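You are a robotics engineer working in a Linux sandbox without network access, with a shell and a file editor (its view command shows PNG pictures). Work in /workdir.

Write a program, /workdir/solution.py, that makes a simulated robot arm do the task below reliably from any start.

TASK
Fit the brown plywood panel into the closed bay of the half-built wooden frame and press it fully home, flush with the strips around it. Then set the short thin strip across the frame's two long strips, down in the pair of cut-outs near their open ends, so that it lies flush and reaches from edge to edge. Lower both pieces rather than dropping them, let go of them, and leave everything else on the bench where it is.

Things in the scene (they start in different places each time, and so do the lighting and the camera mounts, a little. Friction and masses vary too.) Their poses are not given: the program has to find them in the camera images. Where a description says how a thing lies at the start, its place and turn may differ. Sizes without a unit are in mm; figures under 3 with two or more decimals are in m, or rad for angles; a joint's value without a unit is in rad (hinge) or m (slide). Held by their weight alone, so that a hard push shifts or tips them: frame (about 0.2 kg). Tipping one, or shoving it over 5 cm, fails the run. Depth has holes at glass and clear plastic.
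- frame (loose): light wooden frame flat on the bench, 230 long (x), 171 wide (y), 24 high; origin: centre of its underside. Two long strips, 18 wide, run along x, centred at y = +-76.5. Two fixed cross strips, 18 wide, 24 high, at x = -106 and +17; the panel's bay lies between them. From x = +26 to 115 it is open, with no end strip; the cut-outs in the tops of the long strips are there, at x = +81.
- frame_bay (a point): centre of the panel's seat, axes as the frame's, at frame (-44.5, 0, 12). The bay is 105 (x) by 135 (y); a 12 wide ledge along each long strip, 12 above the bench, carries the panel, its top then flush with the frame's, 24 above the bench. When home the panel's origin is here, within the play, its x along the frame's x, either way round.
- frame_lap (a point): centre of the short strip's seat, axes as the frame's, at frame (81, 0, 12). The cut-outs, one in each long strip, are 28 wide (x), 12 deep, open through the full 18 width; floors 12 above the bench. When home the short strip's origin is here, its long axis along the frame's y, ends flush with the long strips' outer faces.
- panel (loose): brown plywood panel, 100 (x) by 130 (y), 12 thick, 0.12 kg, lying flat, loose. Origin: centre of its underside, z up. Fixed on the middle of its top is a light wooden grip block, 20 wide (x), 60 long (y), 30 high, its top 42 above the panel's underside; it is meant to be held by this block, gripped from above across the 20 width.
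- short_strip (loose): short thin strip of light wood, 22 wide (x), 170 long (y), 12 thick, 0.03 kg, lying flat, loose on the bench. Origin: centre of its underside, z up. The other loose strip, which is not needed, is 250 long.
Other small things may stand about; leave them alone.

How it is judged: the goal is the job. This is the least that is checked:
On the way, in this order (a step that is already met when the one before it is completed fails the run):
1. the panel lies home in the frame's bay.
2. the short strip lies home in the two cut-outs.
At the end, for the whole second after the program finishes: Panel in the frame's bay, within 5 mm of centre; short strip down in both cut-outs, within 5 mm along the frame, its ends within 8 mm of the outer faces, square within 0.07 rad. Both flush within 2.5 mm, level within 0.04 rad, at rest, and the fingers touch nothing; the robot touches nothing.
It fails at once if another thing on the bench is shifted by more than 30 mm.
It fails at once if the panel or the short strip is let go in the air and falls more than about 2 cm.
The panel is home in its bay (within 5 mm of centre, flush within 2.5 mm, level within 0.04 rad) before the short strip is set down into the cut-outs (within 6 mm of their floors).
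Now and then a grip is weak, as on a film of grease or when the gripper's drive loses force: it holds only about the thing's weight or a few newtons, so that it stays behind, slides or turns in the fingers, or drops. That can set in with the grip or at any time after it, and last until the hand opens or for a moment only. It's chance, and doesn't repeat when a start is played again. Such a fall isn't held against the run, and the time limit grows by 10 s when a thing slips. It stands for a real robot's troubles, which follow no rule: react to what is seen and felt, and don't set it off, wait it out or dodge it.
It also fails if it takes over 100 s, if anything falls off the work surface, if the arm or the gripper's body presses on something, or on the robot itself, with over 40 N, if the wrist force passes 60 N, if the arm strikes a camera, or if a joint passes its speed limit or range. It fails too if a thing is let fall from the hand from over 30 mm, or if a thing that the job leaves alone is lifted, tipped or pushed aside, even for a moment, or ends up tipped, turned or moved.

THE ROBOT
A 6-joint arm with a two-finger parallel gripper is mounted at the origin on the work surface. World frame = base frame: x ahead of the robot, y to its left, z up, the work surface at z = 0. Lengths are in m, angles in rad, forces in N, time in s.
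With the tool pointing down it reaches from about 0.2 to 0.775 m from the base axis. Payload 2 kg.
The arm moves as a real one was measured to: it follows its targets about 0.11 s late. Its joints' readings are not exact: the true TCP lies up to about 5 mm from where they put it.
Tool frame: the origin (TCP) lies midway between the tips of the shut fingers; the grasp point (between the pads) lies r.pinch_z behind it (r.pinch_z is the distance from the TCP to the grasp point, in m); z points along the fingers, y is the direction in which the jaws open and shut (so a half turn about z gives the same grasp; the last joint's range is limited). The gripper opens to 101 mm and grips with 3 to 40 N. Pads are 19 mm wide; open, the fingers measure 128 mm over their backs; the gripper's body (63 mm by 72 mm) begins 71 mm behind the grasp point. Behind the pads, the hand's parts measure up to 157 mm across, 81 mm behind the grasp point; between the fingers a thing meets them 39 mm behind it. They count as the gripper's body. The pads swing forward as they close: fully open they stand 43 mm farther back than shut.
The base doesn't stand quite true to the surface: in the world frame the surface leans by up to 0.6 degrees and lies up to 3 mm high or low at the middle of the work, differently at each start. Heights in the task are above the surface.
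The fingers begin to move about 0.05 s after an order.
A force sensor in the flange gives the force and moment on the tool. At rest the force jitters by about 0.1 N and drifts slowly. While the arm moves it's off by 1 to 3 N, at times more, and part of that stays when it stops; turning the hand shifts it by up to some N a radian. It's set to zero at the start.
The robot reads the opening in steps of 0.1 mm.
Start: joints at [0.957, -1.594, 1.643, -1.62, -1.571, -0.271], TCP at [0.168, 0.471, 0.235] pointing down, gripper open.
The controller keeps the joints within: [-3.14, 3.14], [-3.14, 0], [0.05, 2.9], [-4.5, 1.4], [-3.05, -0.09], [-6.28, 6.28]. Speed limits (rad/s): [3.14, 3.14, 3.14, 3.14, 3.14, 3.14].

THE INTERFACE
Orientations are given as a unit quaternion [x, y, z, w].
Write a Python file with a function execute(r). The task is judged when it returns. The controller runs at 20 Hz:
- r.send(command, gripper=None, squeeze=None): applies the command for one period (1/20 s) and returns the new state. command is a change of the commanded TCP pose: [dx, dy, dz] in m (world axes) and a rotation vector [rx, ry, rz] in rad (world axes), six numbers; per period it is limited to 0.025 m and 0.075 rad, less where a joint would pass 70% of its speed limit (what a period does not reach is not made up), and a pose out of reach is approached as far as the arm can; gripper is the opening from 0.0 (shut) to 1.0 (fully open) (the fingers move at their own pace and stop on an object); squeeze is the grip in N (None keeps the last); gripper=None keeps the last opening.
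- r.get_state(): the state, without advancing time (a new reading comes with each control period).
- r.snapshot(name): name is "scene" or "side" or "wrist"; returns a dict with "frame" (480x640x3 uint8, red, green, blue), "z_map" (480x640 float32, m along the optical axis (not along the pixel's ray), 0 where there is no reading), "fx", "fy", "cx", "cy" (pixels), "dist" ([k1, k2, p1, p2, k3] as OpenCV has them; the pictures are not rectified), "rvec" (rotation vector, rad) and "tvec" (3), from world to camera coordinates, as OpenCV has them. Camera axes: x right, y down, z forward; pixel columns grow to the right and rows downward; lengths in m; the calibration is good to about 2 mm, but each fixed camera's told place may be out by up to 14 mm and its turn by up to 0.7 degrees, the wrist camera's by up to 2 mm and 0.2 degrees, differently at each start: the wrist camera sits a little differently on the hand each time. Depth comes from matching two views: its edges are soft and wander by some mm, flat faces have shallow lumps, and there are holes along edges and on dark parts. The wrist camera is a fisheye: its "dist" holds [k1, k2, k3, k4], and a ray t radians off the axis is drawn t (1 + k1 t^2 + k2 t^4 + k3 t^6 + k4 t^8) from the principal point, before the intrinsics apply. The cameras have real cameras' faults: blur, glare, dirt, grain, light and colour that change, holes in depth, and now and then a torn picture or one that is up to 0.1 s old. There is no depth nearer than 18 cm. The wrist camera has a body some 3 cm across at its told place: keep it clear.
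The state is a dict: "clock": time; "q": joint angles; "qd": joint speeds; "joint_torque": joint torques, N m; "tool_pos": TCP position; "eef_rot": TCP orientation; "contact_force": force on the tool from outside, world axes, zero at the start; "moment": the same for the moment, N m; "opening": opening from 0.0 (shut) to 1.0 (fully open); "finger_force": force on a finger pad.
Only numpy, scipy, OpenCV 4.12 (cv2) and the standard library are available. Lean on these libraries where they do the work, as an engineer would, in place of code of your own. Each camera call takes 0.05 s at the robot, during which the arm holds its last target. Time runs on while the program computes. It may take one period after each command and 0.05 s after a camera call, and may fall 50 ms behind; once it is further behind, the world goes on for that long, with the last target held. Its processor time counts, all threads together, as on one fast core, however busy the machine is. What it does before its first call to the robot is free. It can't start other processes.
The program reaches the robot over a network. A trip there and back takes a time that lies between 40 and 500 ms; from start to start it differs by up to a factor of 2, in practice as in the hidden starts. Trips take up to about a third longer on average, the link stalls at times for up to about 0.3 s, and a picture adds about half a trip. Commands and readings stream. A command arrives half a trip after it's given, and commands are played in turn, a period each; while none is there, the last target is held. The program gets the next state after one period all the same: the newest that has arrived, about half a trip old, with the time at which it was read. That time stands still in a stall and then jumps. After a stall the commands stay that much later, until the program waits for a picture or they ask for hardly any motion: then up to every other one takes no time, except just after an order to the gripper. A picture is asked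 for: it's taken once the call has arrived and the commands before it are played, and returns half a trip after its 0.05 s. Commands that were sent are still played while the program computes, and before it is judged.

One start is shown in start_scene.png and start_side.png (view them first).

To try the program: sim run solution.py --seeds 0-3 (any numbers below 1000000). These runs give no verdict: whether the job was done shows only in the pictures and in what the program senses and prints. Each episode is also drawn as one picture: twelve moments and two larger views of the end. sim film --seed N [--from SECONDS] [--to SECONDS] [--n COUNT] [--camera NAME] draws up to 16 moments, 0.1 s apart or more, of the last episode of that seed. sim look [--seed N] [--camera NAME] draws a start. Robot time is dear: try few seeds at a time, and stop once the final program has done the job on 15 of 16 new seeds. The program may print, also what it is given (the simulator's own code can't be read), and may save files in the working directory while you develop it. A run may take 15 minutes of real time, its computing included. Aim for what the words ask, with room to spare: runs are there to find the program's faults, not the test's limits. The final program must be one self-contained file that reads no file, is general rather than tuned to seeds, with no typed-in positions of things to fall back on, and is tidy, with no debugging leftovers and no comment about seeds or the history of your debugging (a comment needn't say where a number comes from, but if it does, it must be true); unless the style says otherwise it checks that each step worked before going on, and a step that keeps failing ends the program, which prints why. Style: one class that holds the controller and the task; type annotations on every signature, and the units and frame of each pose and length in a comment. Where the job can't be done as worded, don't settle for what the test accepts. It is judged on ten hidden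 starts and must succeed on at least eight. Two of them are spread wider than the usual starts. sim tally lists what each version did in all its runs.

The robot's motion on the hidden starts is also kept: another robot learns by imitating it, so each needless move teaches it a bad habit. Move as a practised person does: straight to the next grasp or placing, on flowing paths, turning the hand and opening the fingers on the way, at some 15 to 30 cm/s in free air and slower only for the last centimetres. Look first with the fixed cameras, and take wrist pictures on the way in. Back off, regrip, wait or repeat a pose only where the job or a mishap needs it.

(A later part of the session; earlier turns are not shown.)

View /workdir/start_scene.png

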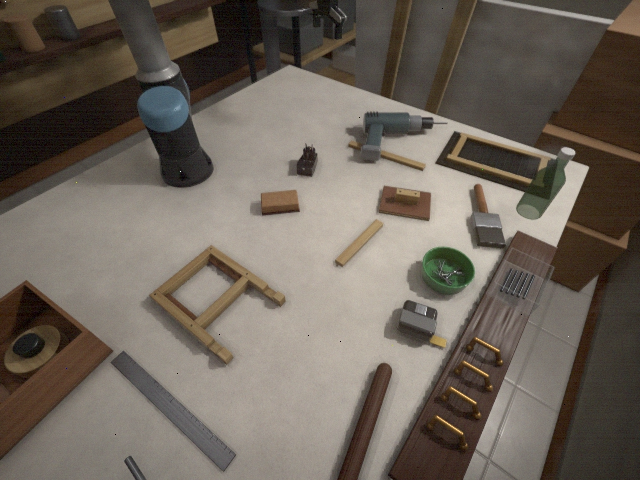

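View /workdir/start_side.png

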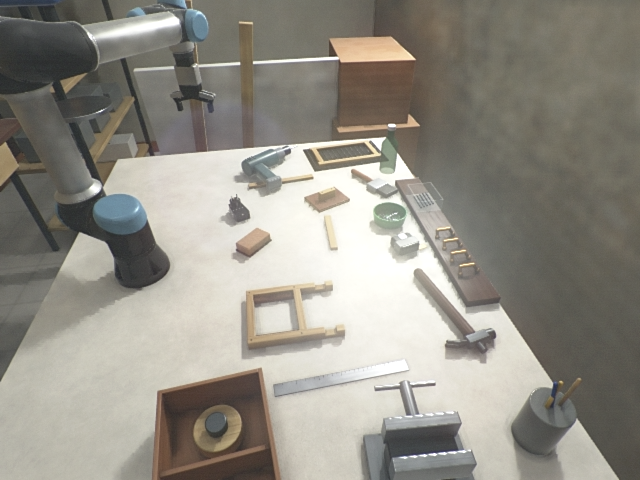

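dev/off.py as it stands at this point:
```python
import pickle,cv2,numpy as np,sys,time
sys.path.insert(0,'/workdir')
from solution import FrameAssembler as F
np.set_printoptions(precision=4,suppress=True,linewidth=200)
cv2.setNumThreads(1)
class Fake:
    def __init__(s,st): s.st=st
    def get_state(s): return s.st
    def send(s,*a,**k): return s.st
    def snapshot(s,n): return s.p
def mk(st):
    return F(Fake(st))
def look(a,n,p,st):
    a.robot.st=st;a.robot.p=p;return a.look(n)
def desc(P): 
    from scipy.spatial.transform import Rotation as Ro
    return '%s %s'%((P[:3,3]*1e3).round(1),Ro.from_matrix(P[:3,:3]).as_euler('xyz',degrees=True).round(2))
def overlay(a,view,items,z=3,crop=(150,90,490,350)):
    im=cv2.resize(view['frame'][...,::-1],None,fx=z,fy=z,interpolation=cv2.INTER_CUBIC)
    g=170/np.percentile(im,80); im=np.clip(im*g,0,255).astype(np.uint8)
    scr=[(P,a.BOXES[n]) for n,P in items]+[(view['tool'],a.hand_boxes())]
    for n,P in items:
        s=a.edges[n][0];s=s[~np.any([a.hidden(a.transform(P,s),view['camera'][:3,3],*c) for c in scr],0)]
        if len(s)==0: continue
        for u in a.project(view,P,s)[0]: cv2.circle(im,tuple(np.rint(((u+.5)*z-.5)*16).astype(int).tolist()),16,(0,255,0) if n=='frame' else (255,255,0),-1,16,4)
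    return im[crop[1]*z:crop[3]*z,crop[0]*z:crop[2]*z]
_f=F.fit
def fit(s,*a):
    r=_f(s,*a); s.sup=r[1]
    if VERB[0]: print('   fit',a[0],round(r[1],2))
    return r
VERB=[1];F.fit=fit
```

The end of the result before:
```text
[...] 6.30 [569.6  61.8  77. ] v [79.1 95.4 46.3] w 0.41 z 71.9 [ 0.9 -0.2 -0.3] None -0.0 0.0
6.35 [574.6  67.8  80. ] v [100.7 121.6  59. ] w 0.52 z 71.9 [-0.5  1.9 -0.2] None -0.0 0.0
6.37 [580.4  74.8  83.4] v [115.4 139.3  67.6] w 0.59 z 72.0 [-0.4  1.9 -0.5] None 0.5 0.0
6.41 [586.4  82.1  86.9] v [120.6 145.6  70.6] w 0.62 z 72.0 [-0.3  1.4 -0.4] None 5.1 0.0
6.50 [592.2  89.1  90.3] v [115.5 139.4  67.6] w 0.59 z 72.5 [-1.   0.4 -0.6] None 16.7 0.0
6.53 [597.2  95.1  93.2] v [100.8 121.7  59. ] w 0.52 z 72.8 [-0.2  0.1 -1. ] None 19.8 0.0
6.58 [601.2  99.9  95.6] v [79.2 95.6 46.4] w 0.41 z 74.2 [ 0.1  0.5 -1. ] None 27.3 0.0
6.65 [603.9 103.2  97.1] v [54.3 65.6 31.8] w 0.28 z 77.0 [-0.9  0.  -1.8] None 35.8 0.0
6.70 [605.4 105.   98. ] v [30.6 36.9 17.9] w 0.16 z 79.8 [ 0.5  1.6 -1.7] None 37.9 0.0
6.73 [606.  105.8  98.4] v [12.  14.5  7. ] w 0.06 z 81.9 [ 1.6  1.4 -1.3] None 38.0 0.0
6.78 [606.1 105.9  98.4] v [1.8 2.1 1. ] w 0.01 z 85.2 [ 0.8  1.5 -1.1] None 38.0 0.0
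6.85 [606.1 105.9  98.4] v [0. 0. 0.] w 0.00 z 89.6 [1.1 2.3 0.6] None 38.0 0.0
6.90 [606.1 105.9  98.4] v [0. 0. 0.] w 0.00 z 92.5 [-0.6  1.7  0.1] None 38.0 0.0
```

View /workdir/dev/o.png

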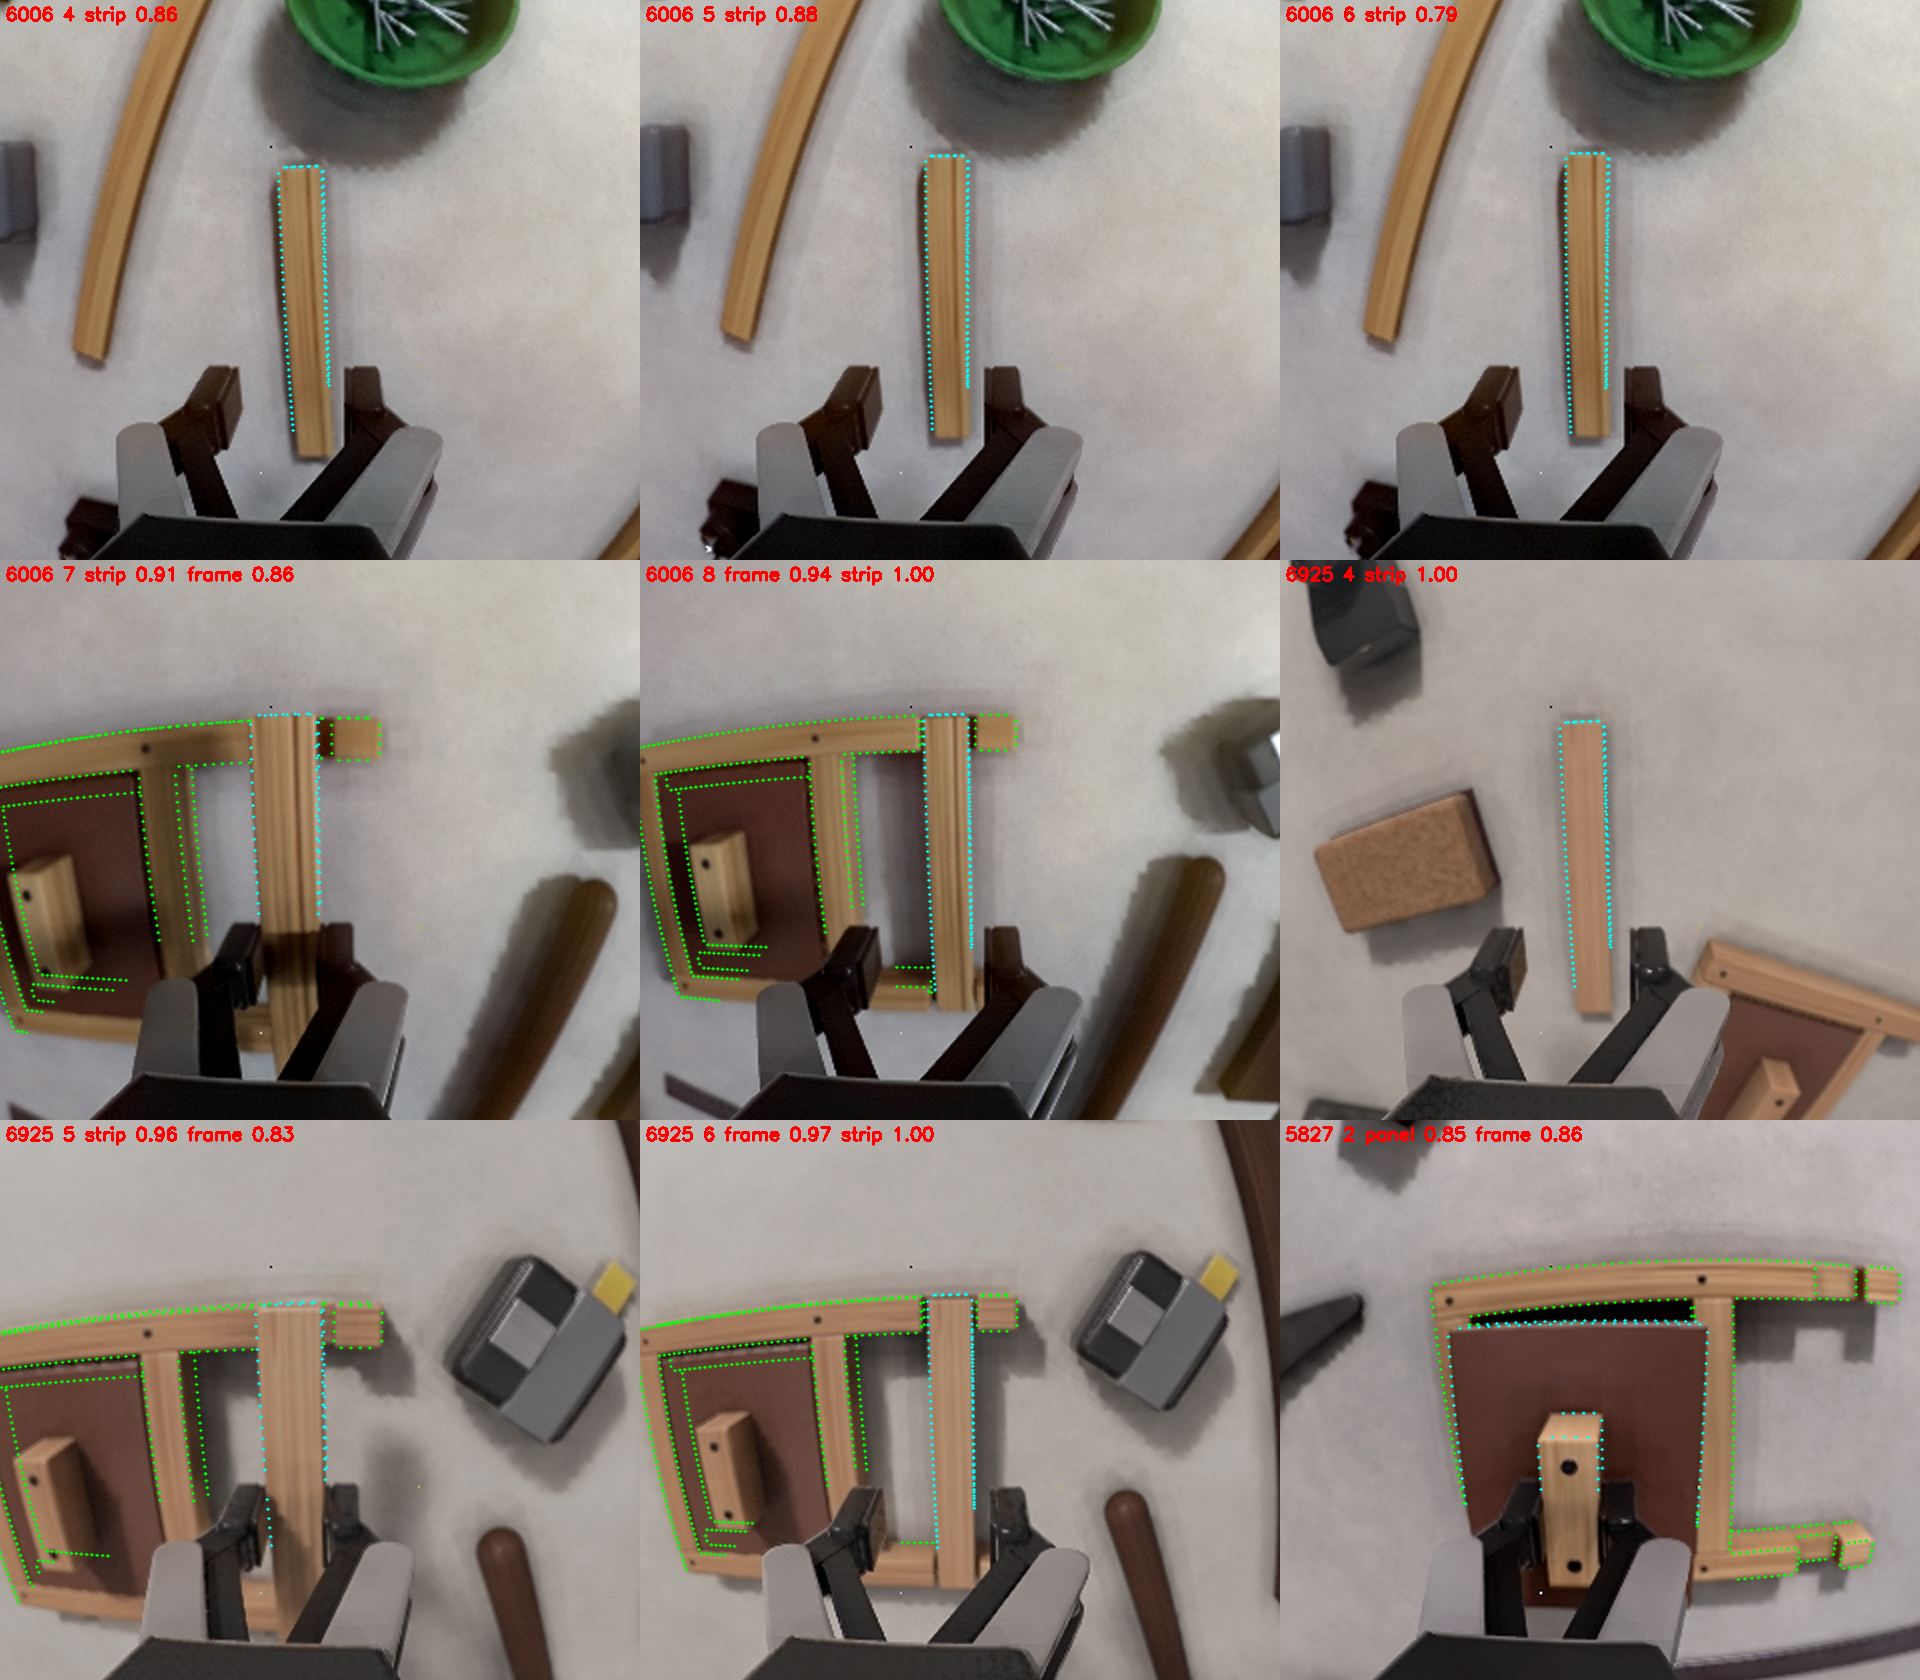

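```bash
cd /workdir; cat > dev/t4.py <<'E'
from off import *
for f,k in(('r20973056006',4),('r20954766925',4),('r20973056006',5),('r20961109475',5)):
    log,sn,ex=pickle.load(open(f'logs/{f}.pkl','rb'));a=mk(sn[0][2]);v=look(a,*sn[k][:3])
    P=[e[2] for e in ex if e[0]==k and e[1]=='strip'][-1];q=a.transform(np.linalg.inv(P)@a.bench,v['points'])
    m=(q[:,2]>.0065)&(q[:,2]<.07)&(abs(q[:,0])>.019)&(abs(q[:,0])<.037)&(abs(q[:,1])<.05)
    print(m.sum());print((q[m]*1e3).round()[::3].T)
E
python3 dev/t4.py
```

```text
38
[[-33. -36. -23. -31. -34. -20. -23.  37. -20. -20. -20.  34.  30.]
 [ 25.  23.  21.  14.   9.  23.   1.  22.  20.  22.  28.  40.  29.]
 [  7.  11.  17.  34.  44.  15.  64.  19.  27.  29.  29.  32.  63.]]
54
[[ 28.  31.  24.  27.  29.  33. -33.  22. -31. -37. -34. -37. -36.  22. -35. -37.  22. -26.]
 [-27. -25. -15. -14.  -5. -11. -20. -14. -19. -34. -28. -38. -39. -29. -41. -49. -35. -26.]
 [  7.  12.  38.  41.  61.  46.  30.  46.  40.  10.  25.   7.  13.  40.  24.  13.  45.  66.]]
20
[[-26. -36.  29. -20.  34. -20.  36.]
 [ 36.  13.  16.  39.  38.  43.  49.]
 [  8.  59.  67.  27.  37.  29.  27.]]
26
[[ 27.  28.  36.  22.  35.  37.  37. -35. -36.]
 [-29. -18. -33. -21. -15. -24. -25. -35. -36.]
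 [ 11.  37.   7.  33.  51.  42.  44.  44.  47.]]
```

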